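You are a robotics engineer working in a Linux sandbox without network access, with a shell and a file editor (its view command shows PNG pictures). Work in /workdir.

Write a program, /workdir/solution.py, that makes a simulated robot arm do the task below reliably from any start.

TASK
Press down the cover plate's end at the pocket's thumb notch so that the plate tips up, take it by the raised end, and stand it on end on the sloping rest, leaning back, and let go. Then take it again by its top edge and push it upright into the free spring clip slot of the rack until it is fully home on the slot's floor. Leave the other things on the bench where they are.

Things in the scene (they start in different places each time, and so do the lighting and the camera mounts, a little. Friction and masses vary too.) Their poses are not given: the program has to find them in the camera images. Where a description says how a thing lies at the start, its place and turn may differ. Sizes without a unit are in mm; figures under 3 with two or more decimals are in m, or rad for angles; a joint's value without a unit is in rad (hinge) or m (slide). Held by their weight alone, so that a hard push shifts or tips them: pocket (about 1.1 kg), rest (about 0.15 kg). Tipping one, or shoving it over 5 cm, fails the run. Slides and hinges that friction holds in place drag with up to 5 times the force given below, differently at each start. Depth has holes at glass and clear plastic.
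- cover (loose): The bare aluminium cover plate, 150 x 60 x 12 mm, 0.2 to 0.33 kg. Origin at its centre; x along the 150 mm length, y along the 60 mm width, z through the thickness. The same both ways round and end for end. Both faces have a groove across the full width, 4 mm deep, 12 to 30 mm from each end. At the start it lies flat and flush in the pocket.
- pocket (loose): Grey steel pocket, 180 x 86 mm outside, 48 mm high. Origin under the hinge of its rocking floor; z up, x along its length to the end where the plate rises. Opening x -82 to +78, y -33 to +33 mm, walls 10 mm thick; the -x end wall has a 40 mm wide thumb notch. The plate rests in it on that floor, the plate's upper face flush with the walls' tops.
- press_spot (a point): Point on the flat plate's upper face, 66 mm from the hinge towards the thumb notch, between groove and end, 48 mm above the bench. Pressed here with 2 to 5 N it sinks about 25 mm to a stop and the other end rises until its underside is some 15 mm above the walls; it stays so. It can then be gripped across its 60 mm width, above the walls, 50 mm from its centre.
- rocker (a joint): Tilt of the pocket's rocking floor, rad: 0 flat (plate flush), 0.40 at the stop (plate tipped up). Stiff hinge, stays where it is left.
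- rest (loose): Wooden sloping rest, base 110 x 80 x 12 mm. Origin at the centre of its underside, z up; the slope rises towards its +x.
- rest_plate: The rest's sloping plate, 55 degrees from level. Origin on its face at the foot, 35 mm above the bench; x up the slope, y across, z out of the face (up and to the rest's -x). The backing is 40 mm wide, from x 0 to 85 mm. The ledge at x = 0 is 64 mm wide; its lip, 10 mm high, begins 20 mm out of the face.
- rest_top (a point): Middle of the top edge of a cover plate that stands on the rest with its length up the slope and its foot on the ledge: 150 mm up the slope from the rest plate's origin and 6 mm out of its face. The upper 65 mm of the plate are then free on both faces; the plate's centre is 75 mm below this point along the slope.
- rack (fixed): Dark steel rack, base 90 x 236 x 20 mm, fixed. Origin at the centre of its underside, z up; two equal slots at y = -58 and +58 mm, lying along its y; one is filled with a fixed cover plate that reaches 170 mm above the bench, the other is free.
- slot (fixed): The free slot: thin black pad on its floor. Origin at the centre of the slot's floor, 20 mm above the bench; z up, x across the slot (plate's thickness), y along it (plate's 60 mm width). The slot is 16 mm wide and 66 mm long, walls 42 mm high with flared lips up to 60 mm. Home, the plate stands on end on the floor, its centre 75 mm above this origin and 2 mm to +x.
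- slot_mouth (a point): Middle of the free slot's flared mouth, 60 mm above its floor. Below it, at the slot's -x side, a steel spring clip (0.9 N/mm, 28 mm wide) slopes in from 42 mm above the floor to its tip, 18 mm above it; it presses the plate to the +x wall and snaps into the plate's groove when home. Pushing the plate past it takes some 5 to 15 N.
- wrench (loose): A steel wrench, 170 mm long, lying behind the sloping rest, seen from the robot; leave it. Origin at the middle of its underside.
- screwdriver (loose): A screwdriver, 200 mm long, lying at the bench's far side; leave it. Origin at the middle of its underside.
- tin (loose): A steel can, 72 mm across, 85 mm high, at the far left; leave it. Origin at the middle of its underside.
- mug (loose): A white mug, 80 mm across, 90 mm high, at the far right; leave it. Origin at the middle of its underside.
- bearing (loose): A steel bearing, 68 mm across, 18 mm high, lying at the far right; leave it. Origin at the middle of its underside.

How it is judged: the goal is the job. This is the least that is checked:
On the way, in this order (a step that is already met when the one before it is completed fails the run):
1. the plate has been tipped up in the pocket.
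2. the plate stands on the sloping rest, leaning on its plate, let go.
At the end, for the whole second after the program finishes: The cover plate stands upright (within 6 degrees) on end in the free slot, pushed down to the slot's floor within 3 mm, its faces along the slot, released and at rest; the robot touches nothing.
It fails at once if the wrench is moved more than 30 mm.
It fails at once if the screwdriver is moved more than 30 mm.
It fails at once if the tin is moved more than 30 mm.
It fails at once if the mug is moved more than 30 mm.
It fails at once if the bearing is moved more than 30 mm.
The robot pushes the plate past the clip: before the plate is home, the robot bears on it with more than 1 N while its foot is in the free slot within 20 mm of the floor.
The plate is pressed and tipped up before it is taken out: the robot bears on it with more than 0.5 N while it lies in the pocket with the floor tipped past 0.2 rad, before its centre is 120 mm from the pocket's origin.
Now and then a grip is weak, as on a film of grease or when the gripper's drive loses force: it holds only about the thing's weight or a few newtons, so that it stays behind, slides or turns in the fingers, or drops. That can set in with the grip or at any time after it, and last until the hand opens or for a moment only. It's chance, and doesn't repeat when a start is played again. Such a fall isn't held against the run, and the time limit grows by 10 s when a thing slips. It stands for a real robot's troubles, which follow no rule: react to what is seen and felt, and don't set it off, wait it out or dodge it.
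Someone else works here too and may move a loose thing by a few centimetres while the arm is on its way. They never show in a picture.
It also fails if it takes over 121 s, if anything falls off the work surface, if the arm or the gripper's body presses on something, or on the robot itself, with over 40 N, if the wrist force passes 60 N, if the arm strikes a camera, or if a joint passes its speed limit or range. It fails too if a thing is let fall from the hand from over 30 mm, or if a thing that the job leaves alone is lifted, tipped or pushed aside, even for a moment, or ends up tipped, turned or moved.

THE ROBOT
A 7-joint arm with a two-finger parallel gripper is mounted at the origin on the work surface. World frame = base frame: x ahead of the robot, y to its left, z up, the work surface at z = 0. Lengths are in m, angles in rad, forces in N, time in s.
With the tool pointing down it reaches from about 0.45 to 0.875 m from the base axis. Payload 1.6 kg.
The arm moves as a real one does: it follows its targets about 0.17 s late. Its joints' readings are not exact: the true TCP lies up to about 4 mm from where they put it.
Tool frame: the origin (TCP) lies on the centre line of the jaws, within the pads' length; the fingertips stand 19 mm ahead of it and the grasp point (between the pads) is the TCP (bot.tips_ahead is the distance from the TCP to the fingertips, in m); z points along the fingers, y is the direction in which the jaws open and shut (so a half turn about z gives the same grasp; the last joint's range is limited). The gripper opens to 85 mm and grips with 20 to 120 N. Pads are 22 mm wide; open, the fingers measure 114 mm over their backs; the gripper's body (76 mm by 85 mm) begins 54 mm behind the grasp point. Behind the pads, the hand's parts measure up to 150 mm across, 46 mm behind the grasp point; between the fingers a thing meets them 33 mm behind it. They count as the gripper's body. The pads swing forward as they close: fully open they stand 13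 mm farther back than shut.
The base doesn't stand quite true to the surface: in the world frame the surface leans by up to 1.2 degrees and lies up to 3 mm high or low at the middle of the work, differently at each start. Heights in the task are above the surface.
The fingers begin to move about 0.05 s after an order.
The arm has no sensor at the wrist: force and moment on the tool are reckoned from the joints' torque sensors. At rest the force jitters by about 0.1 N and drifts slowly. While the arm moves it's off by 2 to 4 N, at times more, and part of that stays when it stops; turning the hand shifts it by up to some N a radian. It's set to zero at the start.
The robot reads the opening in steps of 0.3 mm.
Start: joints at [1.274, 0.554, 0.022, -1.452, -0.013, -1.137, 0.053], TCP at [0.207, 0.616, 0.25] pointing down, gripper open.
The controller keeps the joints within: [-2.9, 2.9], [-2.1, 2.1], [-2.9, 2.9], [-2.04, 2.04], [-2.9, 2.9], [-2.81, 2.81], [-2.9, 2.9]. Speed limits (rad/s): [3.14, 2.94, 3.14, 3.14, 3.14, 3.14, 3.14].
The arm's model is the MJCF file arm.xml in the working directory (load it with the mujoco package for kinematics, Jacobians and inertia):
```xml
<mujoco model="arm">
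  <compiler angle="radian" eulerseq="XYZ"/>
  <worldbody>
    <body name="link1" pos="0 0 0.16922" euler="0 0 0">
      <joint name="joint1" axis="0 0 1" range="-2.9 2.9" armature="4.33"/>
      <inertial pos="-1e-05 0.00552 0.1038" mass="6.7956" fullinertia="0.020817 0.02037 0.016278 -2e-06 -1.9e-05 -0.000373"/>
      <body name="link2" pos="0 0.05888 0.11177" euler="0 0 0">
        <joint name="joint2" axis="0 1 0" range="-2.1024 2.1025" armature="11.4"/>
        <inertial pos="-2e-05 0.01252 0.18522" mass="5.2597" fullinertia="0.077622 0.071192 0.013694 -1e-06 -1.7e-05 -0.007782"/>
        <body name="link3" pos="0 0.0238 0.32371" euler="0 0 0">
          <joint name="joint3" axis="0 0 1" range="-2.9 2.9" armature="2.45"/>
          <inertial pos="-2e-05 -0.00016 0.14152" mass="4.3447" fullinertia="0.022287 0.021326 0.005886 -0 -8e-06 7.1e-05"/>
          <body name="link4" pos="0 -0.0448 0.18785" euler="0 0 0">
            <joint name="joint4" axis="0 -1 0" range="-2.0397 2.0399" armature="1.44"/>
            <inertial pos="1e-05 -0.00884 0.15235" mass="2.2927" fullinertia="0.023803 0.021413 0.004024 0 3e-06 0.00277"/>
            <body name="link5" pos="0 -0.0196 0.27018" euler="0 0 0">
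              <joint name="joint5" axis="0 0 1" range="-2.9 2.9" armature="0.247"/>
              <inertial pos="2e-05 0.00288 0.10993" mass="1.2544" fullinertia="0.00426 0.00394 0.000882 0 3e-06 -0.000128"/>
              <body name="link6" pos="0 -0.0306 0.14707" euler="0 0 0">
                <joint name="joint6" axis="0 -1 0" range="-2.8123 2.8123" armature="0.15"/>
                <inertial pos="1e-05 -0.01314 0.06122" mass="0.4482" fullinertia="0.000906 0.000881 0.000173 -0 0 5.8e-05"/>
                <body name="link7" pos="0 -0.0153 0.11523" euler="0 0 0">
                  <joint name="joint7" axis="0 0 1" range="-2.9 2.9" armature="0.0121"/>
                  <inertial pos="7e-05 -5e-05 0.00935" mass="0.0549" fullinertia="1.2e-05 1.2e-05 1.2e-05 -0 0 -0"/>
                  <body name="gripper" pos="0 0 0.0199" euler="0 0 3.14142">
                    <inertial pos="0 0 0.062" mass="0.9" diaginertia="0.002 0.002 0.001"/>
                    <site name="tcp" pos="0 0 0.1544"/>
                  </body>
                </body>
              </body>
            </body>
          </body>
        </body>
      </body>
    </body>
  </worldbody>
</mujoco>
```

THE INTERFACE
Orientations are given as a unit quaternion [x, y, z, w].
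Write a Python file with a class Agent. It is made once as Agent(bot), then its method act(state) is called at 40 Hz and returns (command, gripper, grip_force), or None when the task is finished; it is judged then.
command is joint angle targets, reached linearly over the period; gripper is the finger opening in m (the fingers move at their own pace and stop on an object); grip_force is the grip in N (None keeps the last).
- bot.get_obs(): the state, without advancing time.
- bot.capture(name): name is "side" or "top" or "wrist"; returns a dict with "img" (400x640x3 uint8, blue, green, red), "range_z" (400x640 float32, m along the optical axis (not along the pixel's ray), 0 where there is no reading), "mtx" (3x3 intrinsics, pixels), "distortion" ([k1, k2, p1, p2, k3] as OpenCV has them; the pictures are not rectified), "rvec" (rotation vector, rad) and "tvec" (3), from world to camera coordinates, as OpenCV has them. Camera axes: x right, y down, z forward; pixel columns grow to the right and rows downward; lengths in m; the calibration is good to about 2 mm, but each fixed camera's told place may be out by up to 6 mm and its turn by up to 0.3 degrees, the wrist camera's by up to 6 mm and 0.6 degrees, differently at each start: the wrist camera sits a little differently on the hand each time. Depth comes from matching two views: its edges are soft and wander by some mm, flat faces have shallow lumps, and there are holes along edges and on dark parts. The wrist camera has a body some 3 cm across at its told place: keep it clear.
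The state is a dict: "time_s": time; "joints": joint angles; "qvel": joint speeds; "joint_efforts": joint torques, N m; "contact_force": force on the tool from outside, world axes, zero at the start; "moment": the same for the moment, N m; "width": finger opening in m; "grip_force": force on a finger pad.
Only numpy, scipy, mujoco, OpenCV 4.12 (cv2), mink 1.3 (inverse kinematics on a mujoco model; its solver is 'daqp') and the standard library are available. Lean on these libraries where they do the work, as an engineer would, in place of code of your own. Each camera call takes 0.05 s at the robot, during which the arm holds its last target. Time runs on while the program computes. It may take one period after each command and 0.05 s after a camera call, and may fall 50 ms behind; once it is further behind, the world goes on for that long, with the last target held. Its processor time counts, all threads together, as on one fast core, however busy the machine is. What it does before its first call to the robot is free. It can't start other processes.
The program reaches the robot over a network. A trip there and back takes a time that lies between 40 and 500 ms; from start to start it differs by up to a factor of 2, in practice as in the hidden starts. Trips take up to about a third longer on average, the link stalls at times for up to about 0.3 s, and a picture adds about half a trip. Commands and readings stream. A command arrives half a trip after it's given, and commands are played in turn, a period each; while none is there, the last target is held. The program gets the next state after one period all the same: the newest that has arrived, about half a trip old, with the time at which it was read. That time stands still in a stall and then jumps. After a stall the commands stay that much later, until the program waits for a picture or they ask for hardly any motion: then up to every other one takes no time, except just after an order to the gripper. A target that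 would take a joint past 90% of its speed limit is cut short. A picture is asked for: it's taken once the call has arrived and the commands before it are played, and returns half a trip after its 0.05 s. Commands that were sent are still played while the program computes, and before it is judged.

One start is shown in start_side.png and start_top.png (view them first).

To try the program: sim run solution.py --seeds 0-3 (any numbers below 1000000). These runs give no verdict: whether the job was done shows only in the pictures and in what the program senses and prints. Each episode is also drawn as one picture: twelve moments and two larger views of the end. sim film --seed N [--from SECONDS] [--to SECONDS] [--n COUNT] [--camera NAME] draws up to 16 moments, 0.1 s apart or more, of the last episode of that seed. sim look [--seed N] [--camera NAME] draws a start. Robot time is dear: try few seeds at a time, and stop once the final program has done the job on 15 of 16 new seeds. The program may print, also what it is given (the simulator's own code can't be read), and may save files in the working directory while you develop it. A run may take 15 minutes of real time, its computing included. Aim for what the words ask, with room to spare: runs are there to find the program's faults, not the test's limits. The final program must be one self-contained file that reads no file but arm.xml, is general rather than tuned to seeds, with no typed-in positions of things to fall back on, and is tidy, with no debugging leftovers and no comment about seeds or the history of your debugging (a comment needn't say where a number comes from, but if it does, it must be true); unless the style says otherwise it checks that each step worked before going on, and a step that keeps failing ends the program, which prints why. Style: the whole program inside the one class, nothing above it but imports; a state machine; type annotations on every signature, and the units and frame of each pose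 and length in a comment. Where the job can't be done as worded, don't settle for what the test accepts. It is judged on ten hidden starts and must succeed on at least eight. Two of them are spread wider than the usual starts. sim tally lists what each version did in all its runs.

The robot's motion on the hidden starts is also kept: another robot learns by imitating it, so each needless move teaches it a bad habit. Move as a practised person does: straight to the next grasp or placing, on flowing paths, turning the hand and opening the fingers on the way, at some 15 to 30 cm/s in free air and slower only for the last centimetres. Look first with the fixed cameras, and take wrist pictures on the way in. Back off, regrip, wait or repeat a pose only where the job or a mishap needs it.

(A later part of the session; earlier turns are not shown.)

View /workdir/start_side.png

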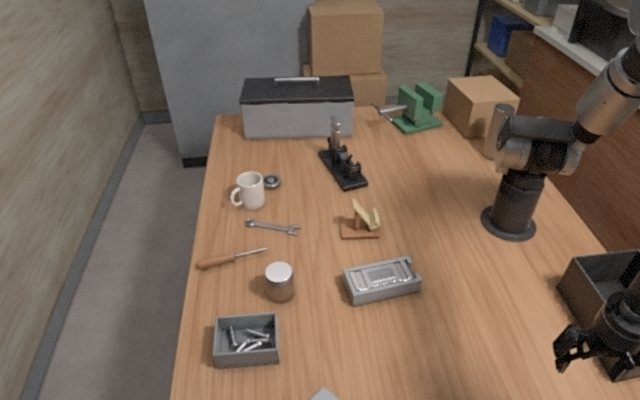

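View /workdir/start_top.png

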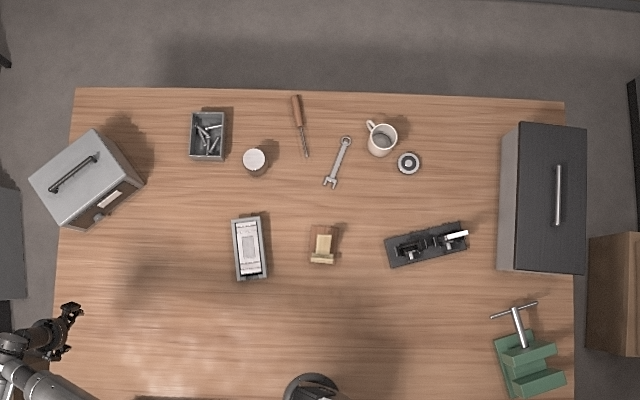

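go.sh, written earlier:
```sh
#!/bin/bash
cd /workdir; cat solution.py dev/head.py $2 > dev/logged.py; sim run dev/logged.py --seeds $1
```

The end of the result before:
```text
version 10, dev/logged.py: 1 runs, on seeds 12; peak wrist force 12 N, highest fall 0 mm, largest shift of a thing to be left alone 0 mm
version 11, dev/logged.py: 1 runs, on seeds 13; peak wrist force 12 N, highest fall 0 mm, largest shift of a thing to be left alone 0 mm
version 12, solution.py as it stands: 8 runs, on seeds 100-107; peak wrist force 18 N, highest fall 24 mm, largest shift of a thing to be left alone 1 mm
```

```bash
cd /workdir && ls data dev; cat dev/sc.py dev/cap.py dev/pl.py
```

```text
data:
r33785.pkl
r52281.pkl
r53110.pkl
r6945.pkl
r72139.pkl
r82908.pkl
r90163.pkl
r91585.pkl
r98875.pkl
r9984.pkl
r99946.pkl
s0.pkl
s1.pkl
s2.pkl
s3.pkl
survey.pkl

dev:
an.py
an2.py
an3.py
an4.py
an5.py
cap.py
ed.py
ends.py
f1.py
fault.py
go.sh
head.py
logged.py
off.py
off_t.py
pl.py
sc.py
short.py
survey.py
t1.py
t2.py
t3.py
t4.py
t5.py
tr.py
util.py
v1.py
v2.py
v3.py
v4.py
v5.py
from pl import *
import io,contextlib
with contextlib.redirect_stdout(io.StringIO()): from v4 import scat
def restore(V,k):
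    v=V[k];b=Bot();b.D={v['name']:v['shot'],'st':v['obs']};a=Agent(b);a.obs=v['obs'];a.arm.update(v['q']);a.mount=v['mount'];a.mount_shift=v['shift'];a.poses=dict(v['poses']);a.free_side=v['side'];a.held=v['held'];a.plate=v['plate'];a.bench=v['bench'];a.clutter=v['clutter'];a._look(v['name']);return a
if __name__=='__main__':
    L,V=load(sys.argv[1]);k=int(sys.argv[2]);a=restore(V,k);T=V[k]['items'][0][1]
    Q=a._into(T,a.view['raised']);Q=Q[abs(Q[:,1])<.025];S=a._into(T,a._out_of(V[k]['items'][1][1],a.skins['plate']));S=S[abs(S[:,1])<.025]
    im=scat(np.vstack([S,Q]),(0,2),(-100,100,0,90),9,np.array([(0,0,255)]*len(S)+[(0,0,0)]*len(Q)))
    c=cv2.resize(V[k]['shot']['img'][120:340,200:425],None,fx=4,fy=4,interpolation=cv2.INTER_CUBIC)
    cv2.imwrite('pics/a.png',np.vstack([im,np.hstack([c,c*0])]))
import numpy as np, pickle, time, os
class Agent:
    def __init__(s,bot):
        s.bot=bot; s.n=0
    def act(s,st):
        if s.n==0:
            print(st, s.bot.tips_ahead, [a for a in dir(s.bot) if not a.startswith('_')])
            d={}
            for c in ['top','side','wrist']:
                d[c]=s.bot.capture(c); print(c,s.bot.get_obs()['time_s'])
            d['st']=st
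            i=len([f for f in os.listdir('data') if f.startswith('s')])
            pickle.dump(d,open(f'data/s{i}.pkl','wb'))
            for c in ['top','side','wrist']: print({k:v for k,v in d[c].items() if k not in('img','range_z')})
        s.n+=1
        if s.n>2: return None
        return st['joints'],0.085,None
from off import *
import sys
def load(i):
    f=open(f'/workdir/data/r{i}.pkl','rb');o={'L':[],'V':[]}
    while True:
        try: k,v=pickle.load(f)
        except EOFError: return o['L'],o['V']
        if not isinstance(k,str): return k,v
        o[k].append(v)
def chart(t,ys,title,W=1800,H=230):
    im=np.full((H,W,3),255,np.uint8);lo=min(y.min() for y in ys);hi=max(y.max() for y in ys)+1e-9
    X=lambda x:((x-t[0][0])/(t[0][-1]-t[0][0])*(W-60)+55); Y=lambda y:(H-15-(y-lo)/(hi-lo)*(H-30))
    for s in range(int(t[0][0])+1,int(t[0][-1])+1): cv2.line(im,(int(X(s)),0),(int(X(s)),H),(225,225,225));cv2.putText(im,str(s),(int(X(s)),H-2),0,.4,(0,0,0))
    for v in np.linspace(lo,hi,5): cv2.line(im,(55,int(Y(v))),(W,int(Y(v))),(225,225,225));cv2.putText(im,f'{v:.1f}',(0,int(Y(v))+4),0,.4,(0,0,0))
    for y,c in zip(ys,[(0,0,255),(0,150,0),(255,0,0),(0,0,0)]): cv2.polylines(im,[np.c_[X(t[0]),Y(y)].astype(np.int32)],False,c,1,cv2.LINE_AA)
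    cv2.putText(im,title,(70,14),0,.5,(0,0,0));return im
def views(i,sel=None):
    L,V=load(i);a=Agent(Bot());ims=[]
    for k,v in enumerate(V):
        if (sel is None and k==0) or (sel is not None and k not in sel): continue
        a.view=v;im=overlay(a,v['items'],1.5);cv2.putText(im,f"{k} {v['state']}",(5,20),0,.7,(255,255,255),2);ims.append(im)
    if len(ims)%2: ims.append(ims[0]*0)
    cv2.imwrite('/workdir/pics/b.png',np.vstack([np.hstack(ims[k:k+2]) for k in range(0,len(ims),2)]))
if __name__=='__main__':
    L,V=load(sys.argv[1]);t=np.array([l['time_s'] for l in L])
    P=np.array([(np.linalg.inv(l['bench'])@np.r_[fk(l['joints'])[1],1])[:3] for l in L]);F=np.array([l['contact_force'] for l in L]);M=np.array([l['moment'] for l in L])
    Pw=np.array([fk(l['joints'])[1] for l in L]);C=np.array([fk(l['cmd'])[1] for l in L]);v=np.linalg.norm(np.diff(C,axis=0,prepend=C[:1]),axis=1)*40
    cv2.imwrite('pics/a.png',np.vstack([chart([t],[P[:,2]*1e3],'z'),chart([t],[v*1e3],'cmd speed'),chart([t],list(F.T),'F'),chart([t],list(M.T),'M'),chart([t],[np.array([l['width']*1e3 for l in L]),np.array([l['grip_force'] for l in L])],'w,grip'),chart([t],list(((C-Pw)*1e3).clip(-6,6).T),'cmd-actual')]))
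    print('cpu',[(l['state'],round(l['cpu'],2)) for l in L if l['cpu']>.03]);views(sys.argv[1],[int(x) for x in sys.argv[2:]] or None)
```

```bash
cd /workdir && cat dev/off.py | head -40; cat > dev/peek.py <<'E'
def _peek(s,names):
    b,v,l=s.bench,s.view,list(s.leans)
    for n in names: s._look(n); s.bench=b
    s.view=v; s.leans=l
_r=Base._release
def _release(s,o):
    if s.cur=='stand':
        yield from s._wait(0.05); _peek(s,['side','top','wrist']); raise SystemError('enough') if False else StopIteration0()
    yield from _r(s,o)
class StopIteration0(Exception): pass
Base._release=_release
_h=Base._refine_held
def _rh(s):
    _peek(s,['side']); return _h(s)
Base._refine_held=_rh
_st=Base._stand
def _stand(s):
    try: return (yield from _st(s))
    except StopIteration0: return 'done'
Base._stand=_stand
E
dev/go.sh 105,2,103 dev/peek.py
```

```text
import sys,time; sys.path.insert(0,'/workdir')
from util import *
from solution import Agent
np.set_printoptions(precision=4,suppress=True,linewidth=160)
class Bot:
    tips_ahead=.019
    def capture(s,n): return s.D[n]
    def get_obs(s): return s.D['st']
def xyy(T): return np.array([T[0,3],T[1,3],np.degrees(np.arctan2(T[1,0],T[0,0]))])
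def overlay(a,items,sc=2):
    v=a.view;im=cv2.resize((255*(v['shot']['img']/255)**.6).astype(np.uint8),None,fx=sc,fy=sc,interpolation=cv2.INTER_CUBIC)
    for sh,T in items:
        for c,ax,h in zip(*a.shapes[sh]):
            if (a._into(T,v['camera'][:3,3])-c)@ax[2]<0: continue
            p=a._into(v['camera'],a._out_of(T,c+(np.array([[1,1],[1,-1],[-1,-1],[-1,1]])*h[:2])@ax[:2]))
            if (p[:,2]<.02).any() or (abs(p[:,:2]).max(1)>1.6*p[:,2]).any():continue
            u=cv2.projectPoints(p,np.zeros(3),np.zeros(3),v['shot']['mtx'],v['shot']['distortion'])[0]
            cv2.polylines(im,[np.rint(((u+.5)*sc-.5)*16).astype(np.int32)],True,(0,0,255) if sh=='plate' else (0,255,0),1,cv2.LINE_AA,4)
    return im
if __name__=='__main__':
  for i in range(4):
    b=Bot();b.D=pickle.load(open(f'data/s{i}.pkl','rb'));a=Agent(b);a.obs=b.D['st'];a.arm.update(a.obs['joints'])
    of=a._fit_fixture;os_=a._search
    def f(*x): r=of(*x);print('    fit',x[0],xyy(r));return r
    def g(*x):
        r=os_(*x);far=x[2][np.linalg.norm(x[2]-r[0][:2,3],axis=1)>.03];print('   runner',os_(x[0],x[1],far,x[3])[1],end='');print('    search',x[0],len(x[2]),round(r[1],3),xyy(r[0]));return r
    a._fit_fixture=f;a._search=g
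    t=time.process_time()
    try: next(a._survey())
    except StopIteration as e: print(e.value)
    print(i,time.process_time()-t,a.mount_shift*1e3,a.free_side)
    t=time.process_time();print('tilt',a._press_tilt(),time.process_time()-t)
    a.plate=a._plate_in_pocket(.4);t=time.process_time();G=a._plan_width_grip();print(np.linalg.inv(a.plate)@G,time.process_time()-t)
    a.plate=a._plate_on_rest();t=time.process_time();G=a._plan_edge_grip();print(np.linalg.inv(a.plate)@G,time.process_time()-t)
  pics,log=pickle.load(open('data/survey.pkl','rb'));ims=[]
  for c in pics[1:]:
    b.D={'wrist':c,'st':c['st']};a.arm.update(c['q']);t=time.process_time();a._look('wrist');t1=time.process_time();n=c['tag'][:-1];sh='full' if n=='pocket' else n
    print(c['tag'],a._relocate(n,sh),t1-t,time.process_time()-t1,(a.bench@a.poses[n])[:3,3]);ims.append(overlay(a,[(sh,a.poses[n])],3)[:750,300:1700] if c['tag']!='rack1' else overlay(a,[(sh,a.poses[n])],3)[:750,520:])
  cv2.imwrite('pics/a.png',cv2.resize(np.vstack([np.hstack([ims[k],ims[k+1]]) for k in (0,2,4)]),None,fx=.7,fy=.7,interpolation=cv2.INTER_AREA))
seed 105: ran (17.19 s, 0.28 s of it while the program computed)
  peaks (forces smoothed over 0.04 s; joint_speed as a share of its limit): {'wrist_N': 8.9, 'joint_speed': 0.4}; upsets: ['rest was moved 29 mm at 13.5 s']
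  printed:
    [0.0] survey
    ID 13639 shift [-1.  -5.6  1.6]
       pocket [594.3 206.2] 6 miss 0.20
       rest [592.8 -88.7] -11 miss 0.11
       rack [ 495.7 -305.3] 2 miss 0.22
    [0.9] press
       pocket True [-10.2  -4.8   0. ] [ 0.   0.  -0.6] sup 139
    [5.9] take
       pocket True [-0.5  0.2  0. ] [ 0.   0.  -0.3] sup 147
       plate True [-0.5  0.1  0.8] [0.1 0.4 0.4] sup 94
    [9.4] stand
       held True [-0.6  0.  -0.7] [ 0.  -0.3  0. ] sup 66 w 57.8
       rest True [-6.  -6.9  0. ] [ 0.   0.  -0.3] sup 96
    The plate is home in the slot.
       F press:6 take:6 stand:14
seed 2: ran (17.54 s, 0.24 s of it while the program computed)
  peaks (forces smoothed over 0.04 s; joint_speed as a share of its limit): {'wrist_N': 8.32, 'joint_speed': 0.39}; upsets: ['rest was moved 19 mm at 13.9 s']
  printed:
    [0.0] survey
    ID 90163 shift [ 4.2 -1.3  0.2]
       pocket [583.3 349. ] -19 miss 0.18
       rest [521.8 -72. ] -1 miss 0.11
       rack [ 624.3 -244.1] -14 miss 0.24
    [1.0] press
       pocket True [-7.2 -1.3  0. ] [0. 0. 1.] sup 97
    [5.6] take
       pocket True [-0.2  0.1  0. ] [0.  0.  0.2] sup 143
       plate True [-0.5  0.3  0.5] [ 0.2  0.4 -0. ] sup 88
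    [9.1] stand
       held True [-0.8  0.  -0.9] [ 0.  -0.8  0. ] sup 75 w 57.8
       rest True [-2.4  3.5  0. ] [ 0.  0. -3.] sup 100
    The plate is home in the slot.
       F press:8 take:8 stand:12
seed 103: ran (18.04 s, 0.26 s of it while the program computed)
  peaks (forces smoothed over 0.04 s; joint_speed as a share of its limit): {'wrist_N': 11.88, 'joint_speed': 0.32}; upsets: ['rest was moved 18 mm at 4.1 s']
  printed:
    [0.0] survey
    ID 34922 shift [ 2.  -3.2  1. ]
       pocket [ 606.7 -300.7] 38 miss 0.20
       rest [638.  -77.5] 1 miss 0.11
       rack [478.6 275.1] 4 miss 0.26
    [0.7] press
       pocket True [-7.6 -6.2  0. ] [ 0.   0.  -1.4] sup 145
    [7.9] take
       pocket True [-0.2  1.6  0. ] [ 0.   0.  -0.2] sup 144
       plate True [-0.6  0.   0.3] [0.1 0.5 0.2] sup 93
    [11.2] stand
       held True [-0.4  0.  -2.3] [ 0.  -1.2  0. ] sup 79 w 57.8
       rest True [  1.8 -22.8   0. ] [ 0.   0.  -3.7] sup 98
    The plate is home in the slot.
       F press:6 take:6 stand:16
seed 2 drawn, picture: /workdir/pics/film_40_2.png
seed 103 drawn, picture: /workdir/pics/film_40_103.png
seed 105 drawn, picture: /workdir/pics/film_40_105.png
3 run
```

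```bash
cd /workdir && cat > dev/t6.py <<'E'
from sc import *
rows=[]
for i in (13639,90163,34922):
    L,V=load(i);ims=[];print(i)
    ref=V[-1]['poses']['rest']
    for k in range(len(V)-4,len(V)):
        a=restore(V,k);a.poses['rest']=ref;t=time.process_time();s0=a._support('rest',ref[None])[0];ok=a._relocate('rest');T=a.poses['rest'];E=np.linalg.inv(ref)@T
        print('  ',V[k]['name'],round(V[k]['obs']['time_s'],2),ok,(E[:2,3]*1e3).round(1),np.degrees(np.arctan2(E[1,0],E[0,0])).round(1),'sup',round(s0*1e4),round(a._support('rest',T[None])[0]*1e4),round(time.process_time()-t,2))
        im=overlay(a,[('rest',T)],3);p=a._into(a.view['camera'],T[:3,3]+(0,0,.05));u=(V[k]['shot']['mtx']@p/p[2])[:2]*3
        if V[k]['name']=='wrist': im=cv2.resize(im[:,360:1560],(450,450),interpolation=cv2.INTER_AREA)
        else: im=cv2.getRectSubPix(im,(450,450),tuple(map(float,u)))
        ims.append(im)
    rows.append(np.hstack(ims))
    t=np.array([l['time_s'] for l in L]);tm={13639:13.5,90163:13.9,34922:4.1}[i]
    for dt in(-.6,-.3,0,.3):
        l=L[np.argmin(abs(t-tm-dt))];print('     tcp',dt,(a._into(ref,a._tool(l['joints'])[:3,3])*1e3).round())
cv2.imwrite('pics/a.png',np.vstack(rows))
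E
PYTHONPATH=dev python dev/t6.py
```

View /workdir/pics/a.png

```text
Traceback (most recent call last):
  File "/workdir/dev/t6.py", line 1, in <module>
    from sc import *
  File "/workdir/dev/sc.py", line 1, in <module>
    from pl import *
  File "/workdir/dev/pl.py", line 1, in <module>
    from off import *
  File "/workdir/dev/off.py", line 2, in <module>
    from util import *
  File "/workdir/dev/util.py", line 1, in <module>
    import numpy as np, cv2, pickle, mujoco
ModuleNotFoundError: No module named 'cv2'
```

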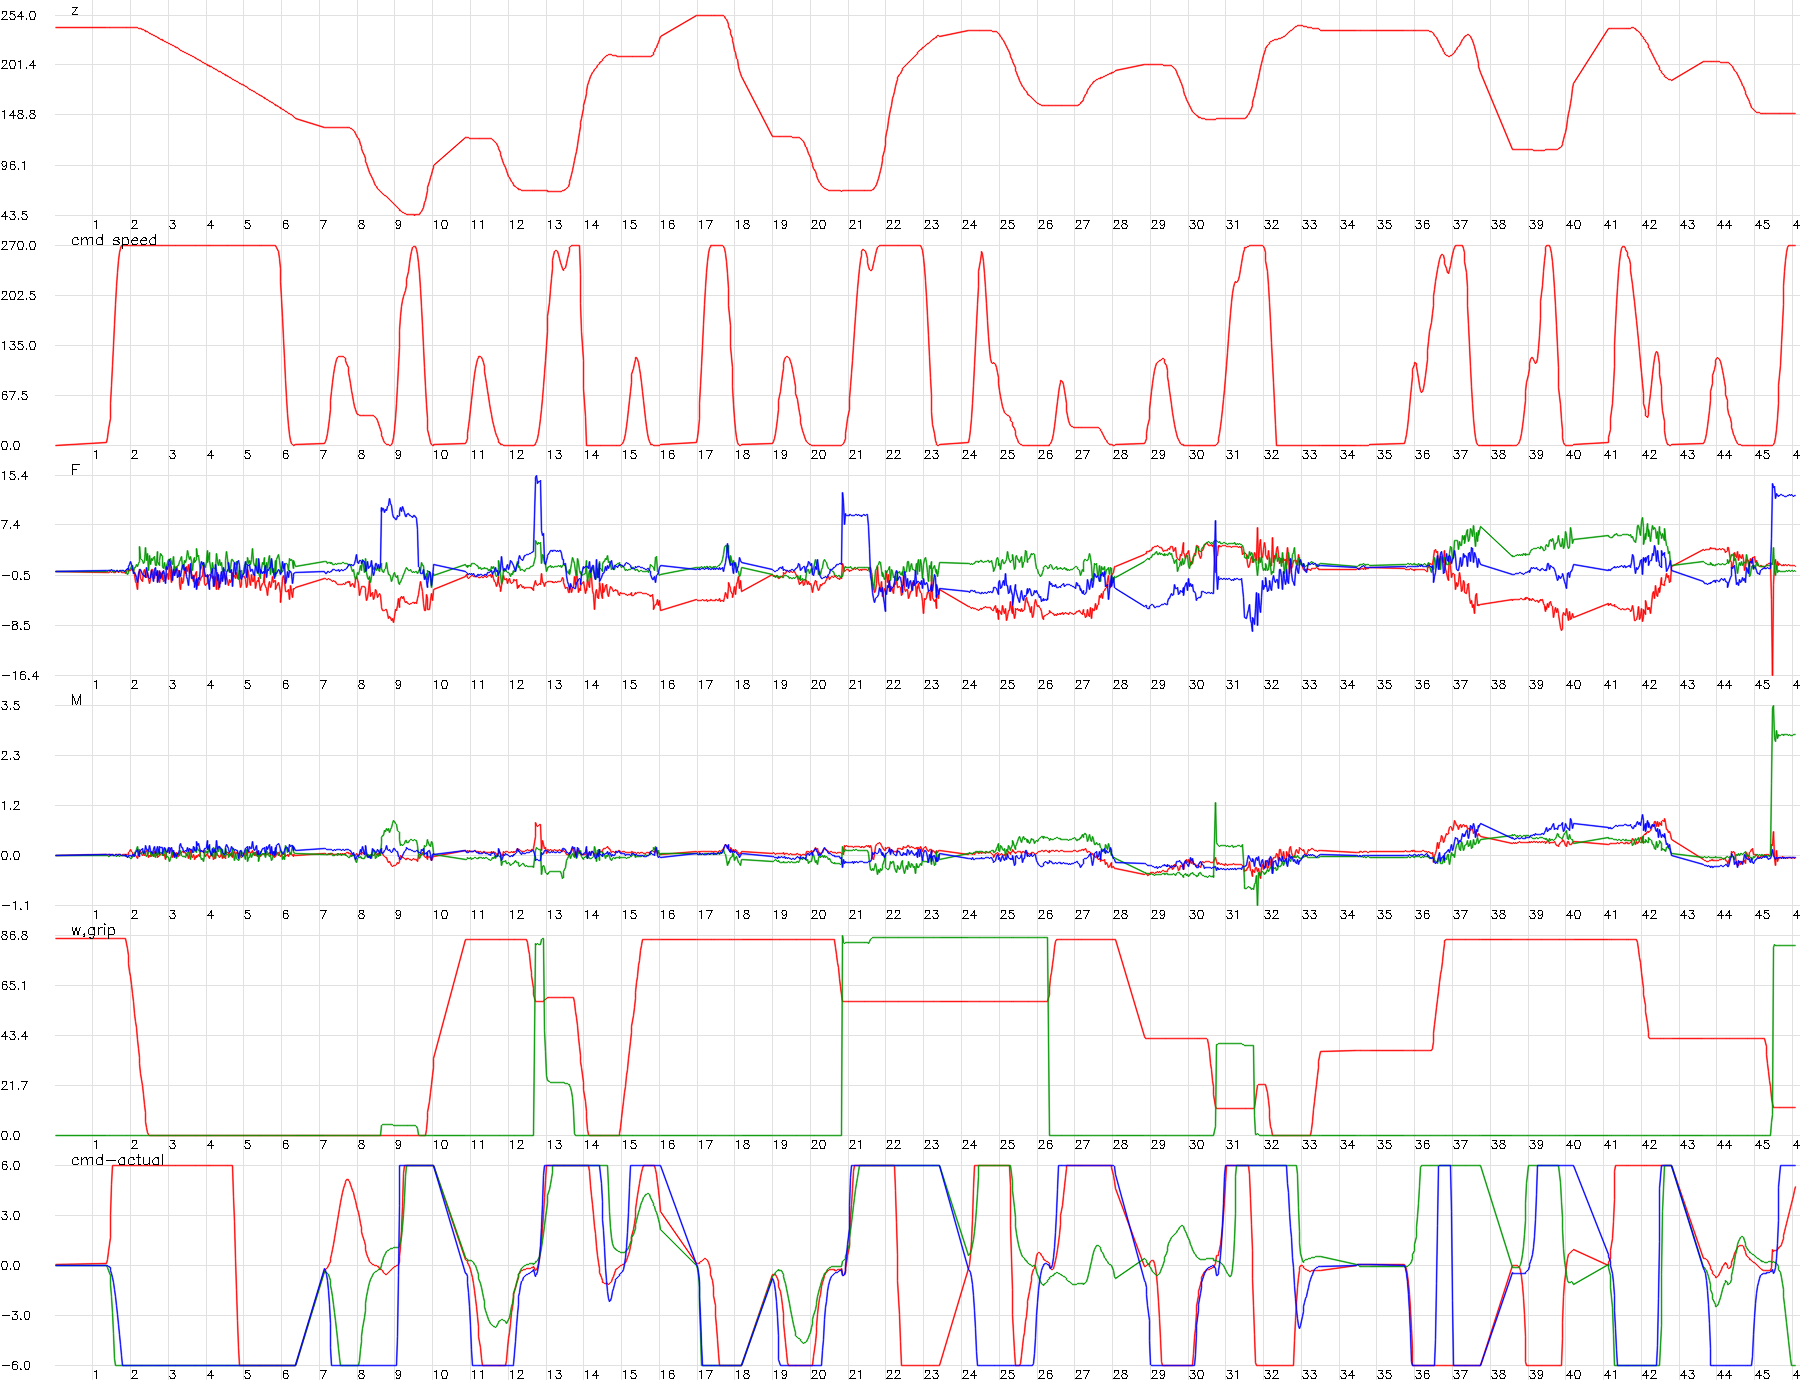

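```bash
cd /workdir && python dev/t6.py
```

View /workdir/pics/a.png

```text
13639
   side 12.61 True [-0.6 -5.4] 2.7 sup 91 104 0.68
Traceback (most recent call last):
  File "/workdir/dev/t6.py", line 9, in <module>
    im=overlay(a,[('rest',T)],3);p=a._into(a.view['camera'],T[:3,3]+(0,0,.05));u=(V[k]['shot']['mtx']@p/p[2])[:2]*3
  File "/workdir/dev/off.py", line 11, in overlay
    v=a.view;im=cv2.resize((255*(v['shot']['img']/255)**.6).astype(np.uint8),None,fx=sc,fy=sc,interpolation=cv2.INTER_CUBIC)
                                 ~^^^^^^^^
KeyError: 'shot'
```

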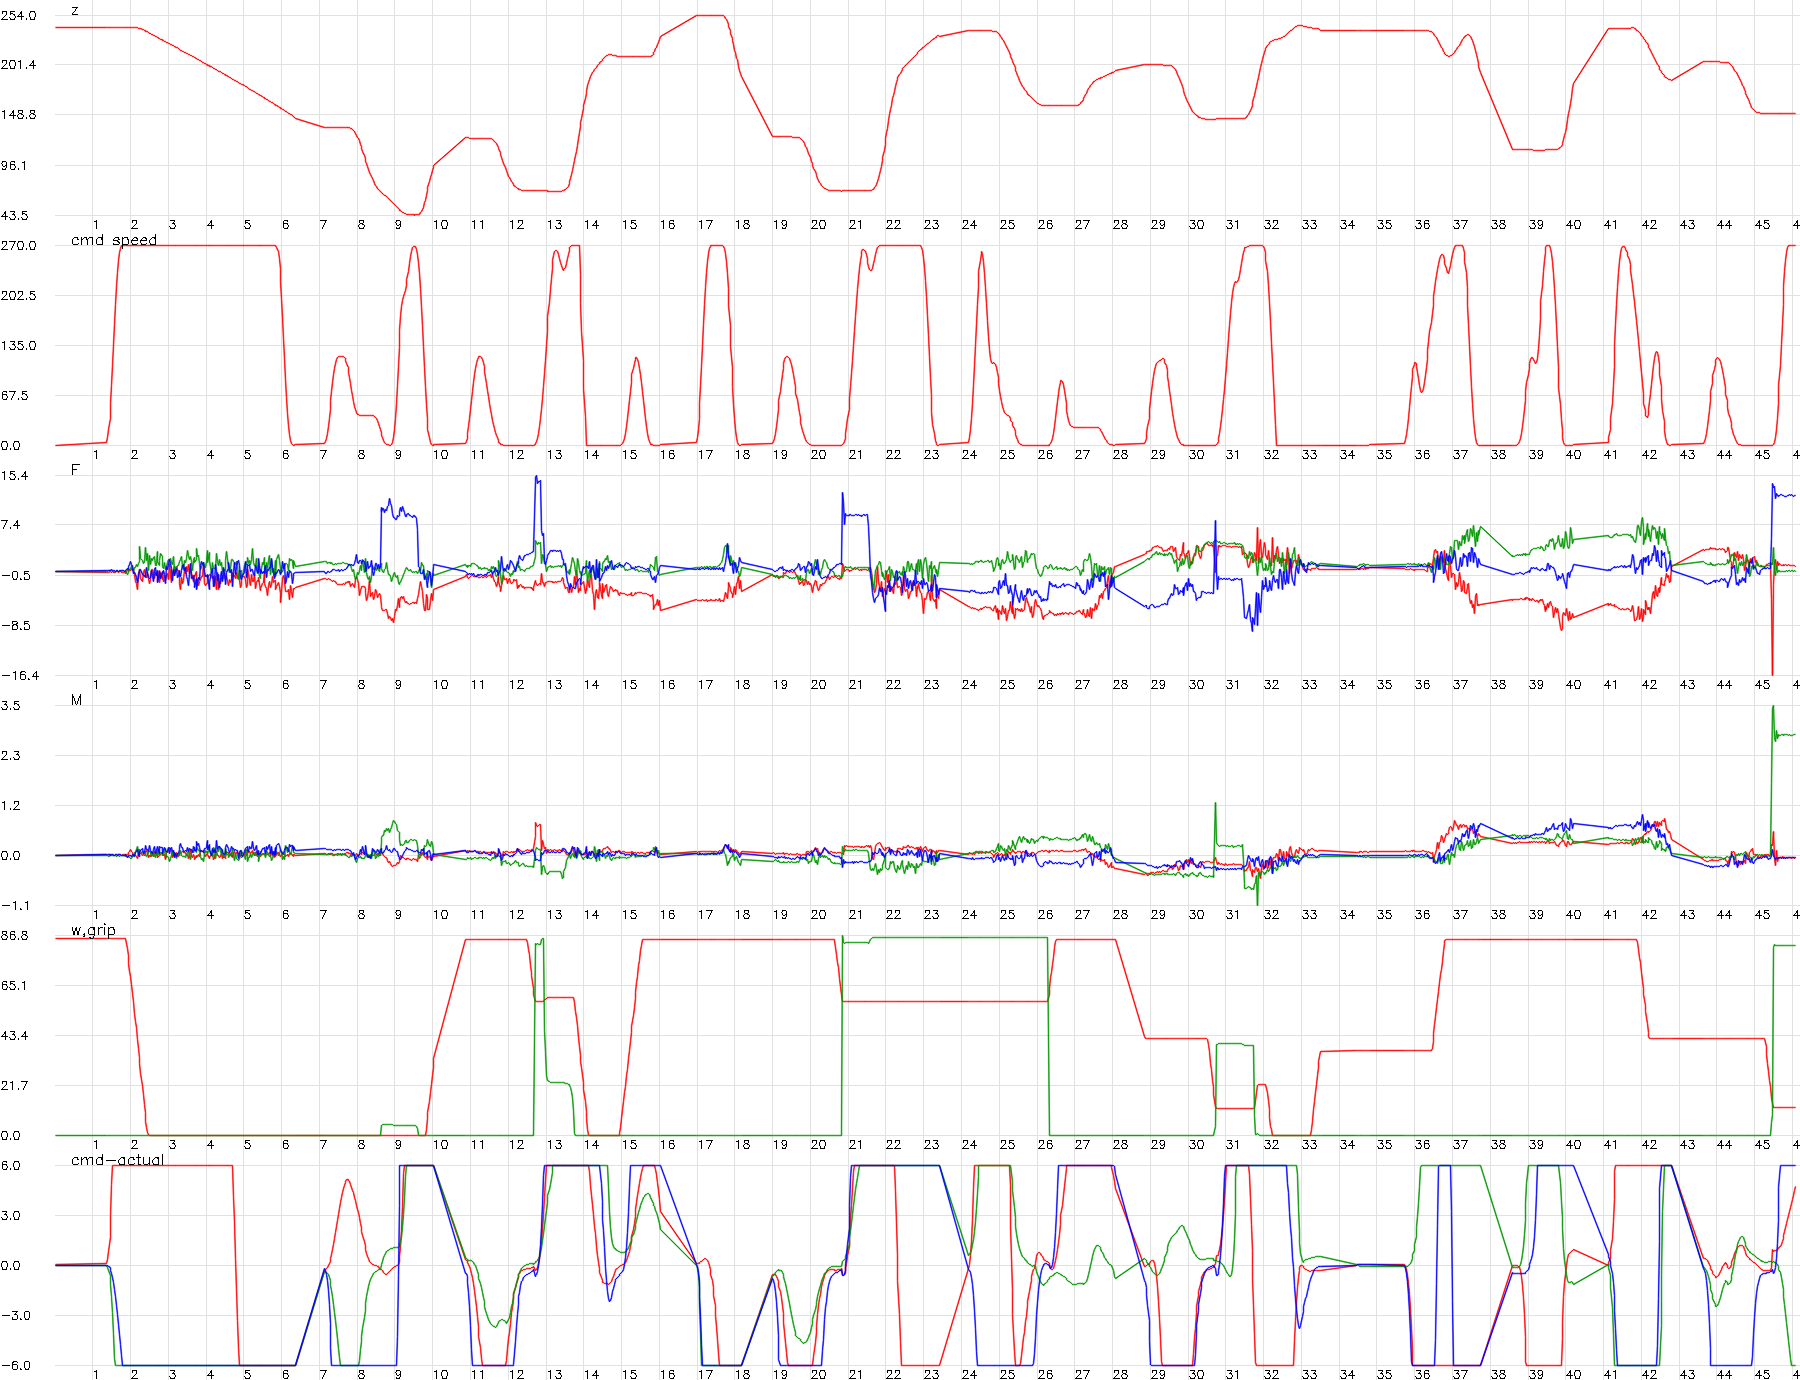

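```bash
cd /workdir && sed -i "s/a._look(v\['name'\]);return a/a._look(v['name']);a.view['shot']=v['shot'];return a/" dev/sc.py && python dev/t6.py
```

```text
13639
   side 12.61 True [-0.6 -5.4] 2.7 sup 91 104 0.43
   side 14.7 True [-2.  18.9] -0.3 sup 47 110 0.39
   top 15.21 False [ 0. -0.] 0.0 sup -24 -24 0.31
   wrist 15.73 False [ 0. -0.] 0.0 sup 0 0 0.41
     tcp -0.6 [-24.  37. 240.]
     tcp -0.3 [-23.  37. 239.]
     tcp 0 [ 11.  22. 224.]
     tcp 0.3 [ 47.   2. 195.]
90163
   side 12.79 True [ 3.8 -0. ] 3.5 sup 103 125 0.61
   side 14.93 True [1.6 8.9] 12.8 sup 52 85 0.44
   top 15.49 False [0. 0.] -0.0 sup 5 5 0.46
   wrist 16.07 True [-16.5  -6.2] -0.5 sup 29 49 0.5
     tcp -0.6 [-28.  28. 246.]
     tcp -0.3 [-14.  23. 241.]
     tcp 0 [ 38.   5. 211.]
     tcp 0.3 [ 46.  -1. 180.]
34922
   side 13.76 True [-6.7 -3.6] -4.2 sup 76 108 0.37
   side 15.76 True [-2.8  0.1] 2.7 sup 74 83 0.51
   top 16.19 False [0. 0.] -0.0 sup 5 5 0.25
   wrist 16.62 True [-17.4  -0.2] -0.3 sup 3 18 0.35
     tcp -0.6 [-61. 368. 194.]
     tcp -0.3 [-29. 294. 186.]
     tcp 0 [ -6. 217. 178.]
     tcp 0.3 [  7. 137. 170.]
```

View /workdir/pics/a.png

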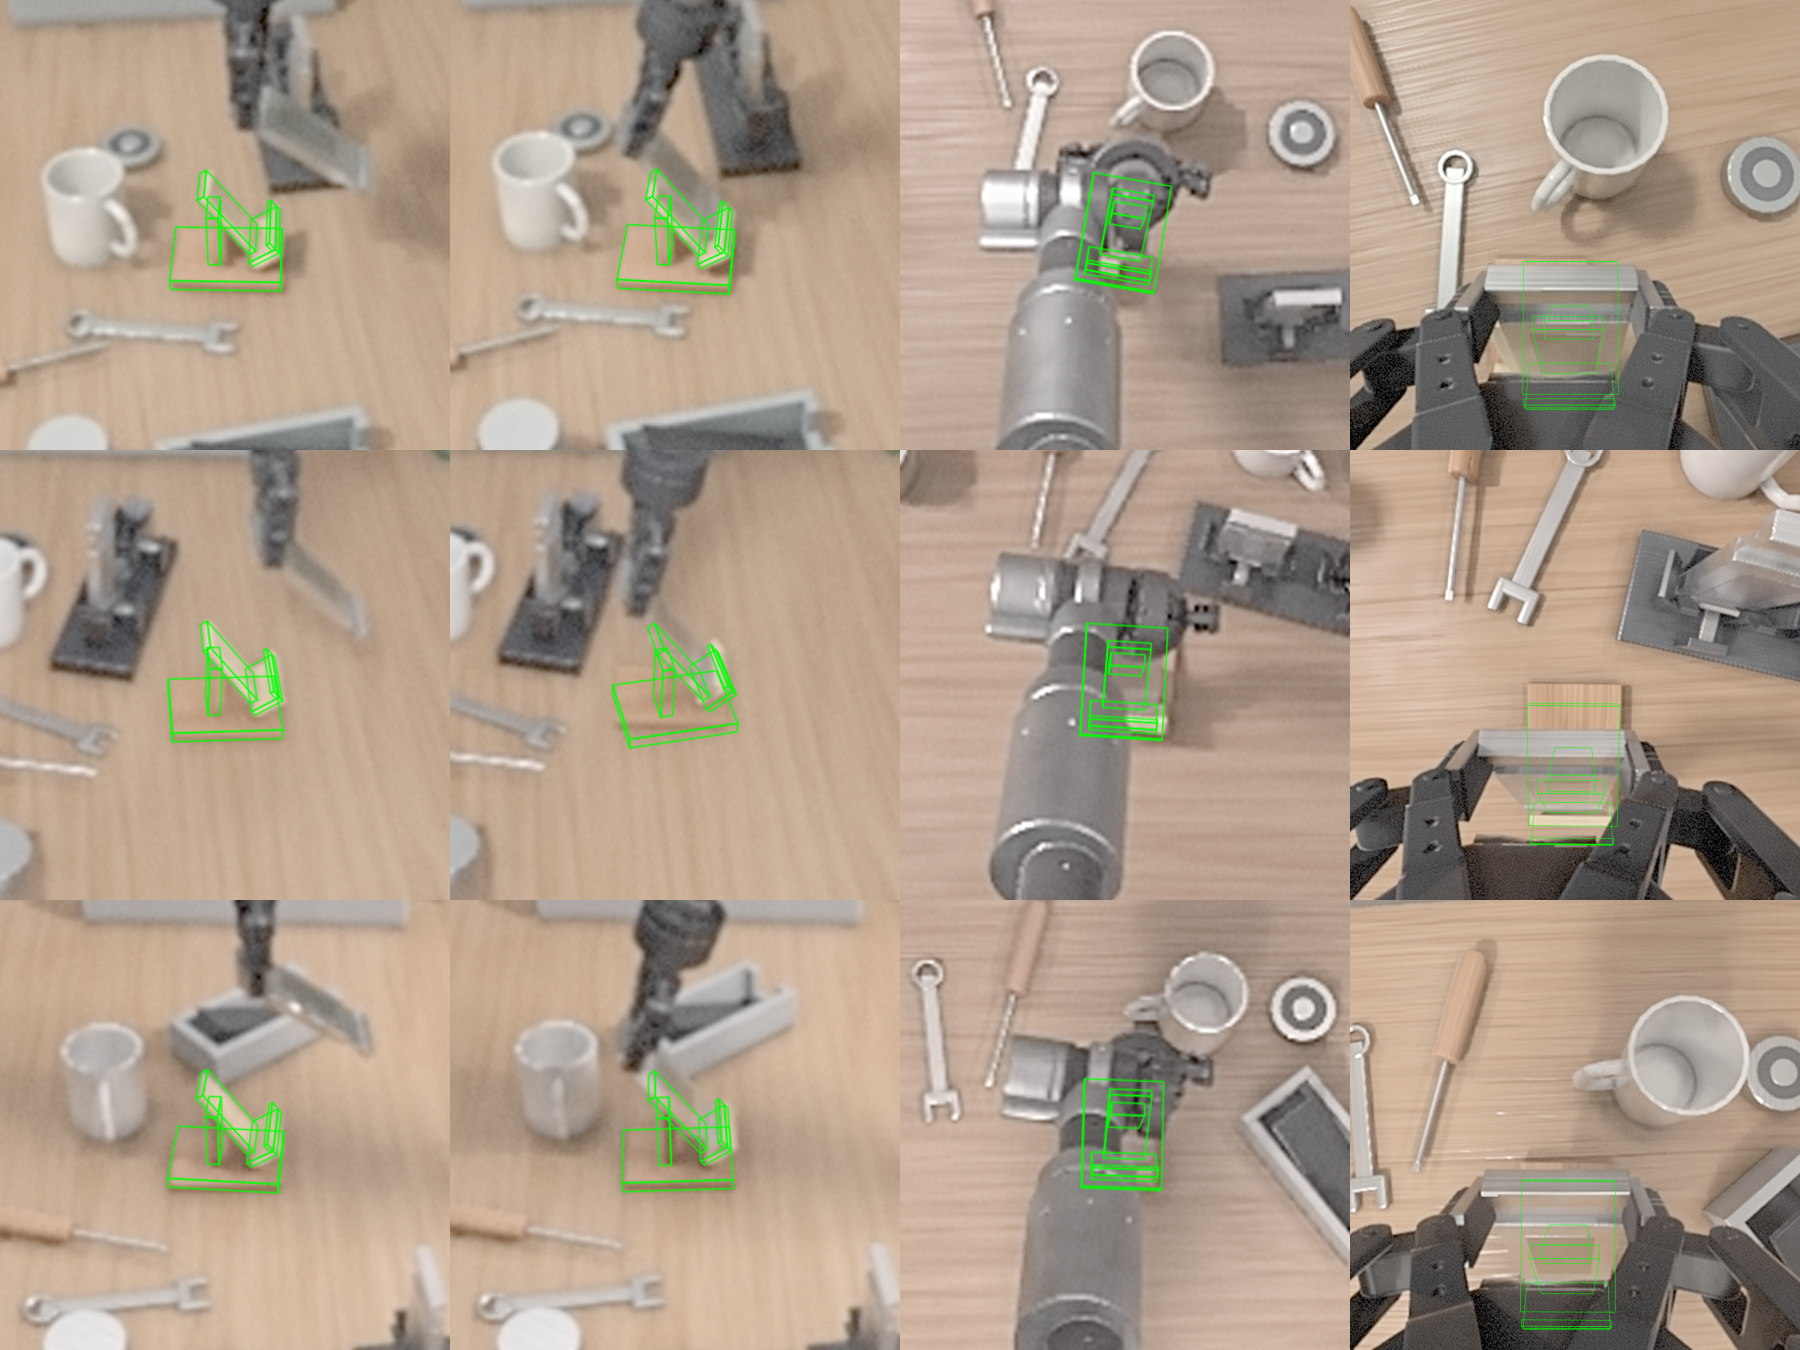

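```bash
cd /workdir && cat > /tmp/e.py <<'E'
import sys; sys.path.insert(0,'dev')
from ed import *
between('''        # A plate that has swung down in the fingers comes in steeply''','''        yield from self._move(route, force=15.0)
        if self._lost():
            return self._setback("the plate slipped out of the fingers", "find")
        if np.linalg.norm((self._tool() - route''','''        # The rest may be moved, or the plate slip, up to the last moment: look again just short of contact.
        # The hand stays upright until then, which lets the camera see under the plate.
        pinched = self.held_width != self.WIDTH
        lean = 0.0 if pinched else self._held_lean(-0.40)
        poised = self._holding(self._plate_on_rest(0.030, 0.030 + 0.055 * max(-lean, 0), lean))
        route = self._transit(self._shifted(poised, (0, 0, 0.05))) if pinched else []
        if not (yield from self._measure(route + [(poised, self.FREE)], "rest")):
            return self._setback(self.trouble, "find" if self._lost() else "stand")

        # A plate that has swung down in the fingers comes in steeply and is then leaned back.
        lean = 0.02 if pinched else self._held_lean(0.02)
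        route = [(self._holding(self._plate_on_rest(0.028, 0.007, lean)), self.NEAR),
                 (self._holding(self._plate_on_rest(0.015, 0.003, lean)), self.NEAR),
                 (self._holding(self._plate_on_rest(0.0035, 0.0015, lean)), self.SLOW),
                 (self._holding(self._plate_on_rest(0.002, 0.001)), self.NEAR)]
''')
between('''        for hover in hovers:
            arrived''','''    def _release(''','''        for hover in hovers:
            if (yield from self._measure(lift + self._transit(hover, lift), name)):
                return True
            if self._lost():
                break
            lift = []
        return False

    def _measure(self, route: list[tuple[NDArray, float]], name: str) -> Generator[None, None, bool]:
        """Carries the plate along a route and there measures it and a fixture; false sets `trouble`."""
        arrived = yield from self._move(route)
        if arrived:
            yield from self._look_wrist()
        if self._lost():
            self.trouble = "the plate slipped out of the fingers"
        elif not arrived:
            self.trouble = "the plate met something"
        elif not (self._refine_held() and self._relocate(name)):
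            self.trouble = f"the held plate or the {name} is not to be seen"
        else:
            return True
        return False

''')
edit([
("yield from self._release(self.OPEN if self.held_width == self.WIDTH else self.AJAR)","yield from self._release(self.AJAR if pinched else self.OPEN)"),
('''    def _rest_lookout(self''','''    def _held_lean(self, least: float) -> float:
        """How much steeper (rad) than the backing the held plate hangs, kept between `least` and 0.37."""
        return float(np.clip(self._pitch(self._tool() @ self.held) - self.SLOPE, least, 0.37))

    def _lookout(self, place: NDArray) -> NDArray:
        """A tool pose from which the wrist camera looks down on a place (m, bench frame)."""
        bearing, reach = np.arctan2(place[1], place[0]), np.clip(np.hypot(*place[:2]) - 0.06, 0.45, 0.7)
        return self._pose(yaw=bearing) @ self._pose((reach, 0, 0.26), roll=np.pi)

    def _rest_lookout(self'''),
('''                bearing, reach = np.arctan2(place[1], place[0]), np.clip(np.hypot(*place[:2]) - 0.06, 0.45, 0.7)
                lookout = self._pose(yaw=bearing) @ self._pose((reach, 0, 0.30), roll=np.pi)
                yield from self._move(self._transit(lookout), opening''','''                yield from self._move(self._transit(self._lookout(place)), opening'''),
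('''        if plan is None:
            return self._setback("there is no room to grip the plate", "find")
        grasp, _, opening = plan
        rise = self._rise(self.WALL_TOP + 0.040)
        if not (yield from self._move(rise + self._transit(self._backed(grasp, 0.058), rise), opening=opening)):
''','''        if plan is None:        # a better view may show room for the fingers
            hover, opening = self._lookout(self.plate[:3, 3]), self.OPEN
        else:
            hover, opening = self._backed(plan[0], 0.058), plan[2]
        rise = self._rise(self.WALL_TOP + 0.040)
        if not (yield from self._move(rise + self._transit(hover, rise), opening=opening)):
'''),
('''        detour = self._transit(self._backed(grasp, 0.058)) if np.abs(grasp - self._tool())[:3, :3].max() > 0.3 else []
''','''        hover = self._backed(grasp, 0.058)
        off = np.abs(hover - self._tool())
        detour = self._transit(hover) if off[:3, :3].max() > 0.3 or off[:3, 3].max() > 0.05 else []
'''),
("product((0.0, np.pi), (0.058, 0.035), np","product((0.0, np.pi), (0.058, 0.046, 0.035), np"),
])
E
python /tmp/e.py; sed -i 's/(0.058, 0.046, 0.035)/(0.058, 0.035)/' solution.py; dev/go.sh 105,2,103
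```

```text
seed 105: ran (27.82 s, 0.42 s of it while the program computed)
  peaks (forces smoothed over 0.04 s; joint_speed as a share of its limit): {'wrist_N': 14.64, 'joint_speed': 0.6}; upsets: ['rest was moved 29 mm at 12.9 s']
  printed:
    [0.0] survey
    ID 13639 shift [-1.  -5.6  1.6]
       pocket [594.3 206.2] 6 miss 0.20
       rest [592.8 -88.7] -11 miss 0.11
       rack [ 495.7 -305.3] 2 miss 0.22
    [0.9] press
       pocket True [-10.1  -4.7   0. ] [ 0.   0.  -0.7] sup 140
    [5.9] take
       pocket True [-0.5  0.1  0. ] [ 0.   0.  -0.2] sup 148
       plate True [-0.5  0.2  0.8] [0.2 0.4 0.2] sup 94
    [9.4] stand
       held True [-0.6  0.  -0.7] [-0.  -0.3 -0. ] sup 68 w 57.8
       rest True [-6.  -6.8  0. ] [ 0.   0.  -0.6] sup 98
       held True [-0.1  0.  -0.1] [ 0.  0. -0.] sup 67 w 57.8
       rest True [15.3 24.3  0. ] [ 0.   0.  -0.8] sup 61
    [15.3] regrip
       rest True [-1.1  0.1  0. ] [0.  0.  0.2] sup 93
       plate True [ 1.7 -1.  -0.6] [0.7 2.1 0.2] sup 18
    [19.4] insert
       turn [-1.8 -0.  -0. ]
       held True [0.1 0.4 0. ] [ 0.   0.  -0.2] sup 18 w 11.4
       rack True [-3.  -8.3  0. ] [ 0.   0.  -0.7] sup 192
    [21.9] push
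    [25.0] check
       rack True [ 0.6 -0.4  0. ] [ 0.   0.  -0.3] sup 184
       plate True [1.  0.1 0.2] [-0.3 -0.1 -0.2] sup 18
    The plate is home in the slot.
       F press:6 take:6 stand:14 regrip:5 insert:8 push:16 check:3
seed 2: ran (27.62 s, 0.36 s of it while the program computed)
  peaks (forces smoothed over 0.04 s; joint_speed as a share of its limit): {'wrist_N': 9.01, 'joint_speed': 0.48}; upsets: ['rest was moved 19 mm at 13.2 s']
  printed:
    [0.0] survey
    ID 90163 shift [ 4.2 -1.3  0.2]
       pocket [583.3 349. ] -19 miss 0.18
       rest [521.8 -72. ] -1 miss 0.11
       rack [ 624.3 -244.1] -14 miss 0.24
    [1.0] press
       pocket True [-7.1 -1.3  0. ] [0. 0. 1.] sup 98
    [5.6] take
       pocket True [-0.3  0.2  0. ] [0.  0.  0.1] sup 143
       plate True [-0.5  0.1  0.5] [0.2 0.3 0.1] sup 88
    [9.2] stand
       held True [-0.8 -0.  -0.9] [-0.  -0.6 -0. ] sup 67 w 57.8
       rest True [-2.3  3.3  0. ] [ 0.   0.  -3.2] sup 100
       held True [ 0.   0.  -0.2] [-0.  -0.1  0. ] sup 76 w 57.8
       rest True [15.6 -7.1  0. ] [0. 0. 3.] sup 93
    [15.3] regrip
       rest True [-1.4  0.3  0. ] [ 0.   0.  -2.8] sup 95
       plate True [ 0.9 -2.1 -0.5] [-2.6  0.8 -1.5] sup 20
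    [19.4] insert
       turn [ 1.6  1.1 -0. ]
       held True [-0.2  0.  -0. ] [0. 0. 0.] sup 18 w 11.4
       rack True [2.1 1.7 0. ] [ 0.   0.  -2.1] sup 162
    [21.6] push
    [24.7] check
       rack True [0. 1. 0.] [ 0.   0.  -0.3] sup 181
       plate True [ 0.5 -0.9  0.4] [ 0.6 -0.6  0. ] sup 18
    The plate is home in the slot.
       F press:8 take:8 stand:12 regrip:5 insert:8 push:11 check:3
seed 103: ran (29.12 s, 0.38 s of it while the program computed)
  peaks (forces smoothed over 0.04 s; joint_speed as a share of its limit): {'wrist_N': 11.88, 'joint_speed': 0.55}; upsets: ['rest was moved 18 mm at 4.1 s']
  printed:
    [0.0] survey
    ID 34922 shift [ 2.  -3.2  1. ]
       pocket [ 606.7 -300.7] 38 miss 0.20
       rest [638.  -77.5] 1 miss 0.11
       rack [478.6 275.1] 4 miss 0.26
    [0.7] press
       pocket True [-7.6 -6.2  0. ] [ 0.   0.  -1.4] sup 145
    [7.9] take
       pocket True [-0.2  1.6  0. ] [ 0.   0.  -0.2] sup 144
       plate True [-0.6  0.   0.3] [0.1 0.5 0.2] sup 93
    [11.2] stand
       held True [-0.4  0.  -2.3] [ 0.  -1.2  0. ] sup 79 w 57.8
       rest True [  1.8 -22.8   0. ] [ 0.   0.  -3.7] sup 98
       held True [-0.  -0.  -0.1] [ 0.  -0.1  0. ] sup 79 w 57.8
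       rest True [-1.3  1.1  0. ] [ 0.   0.  -0.3] sup 43
    [16.3] regrip
       rest True [-1.9 -1.8  0. ] [ 0.   0.  -0.4] sup 84
       plate True [-0.6 -2.1  0.9] [-0.4  0.9  0.2] sup 24
    [20.3] insert
       turn [ 1.   2.6 -0. ]
       held True [ 0.   0.2 -0. ] [-0.  -0.   0.2] sup 16 w 11.4
       rack True [-1.9 -2.9  0. ] [0.  0.  0.8] sup 207
    [23.4] push
    [26.4] check
       rack True [-0.3 -0.9  0. ] [0.  0.  0.4] sup 169
       plate True [-0.1  0.4  0.6] [-0.8  1.2  0.3] sup 18
    The plate is home in the slot.
       F press:6 take:6 stand:16 regrip:4 insert:6 push:7 check:5
seed 2 drawn, picture: /workdir/pics/film_43_2.png
seed 103 drawn, picture: /workdir/pics/film_43_103.png
seed 105 drawn, picture: /workdir/pics/film_43_105.png
3 run
```

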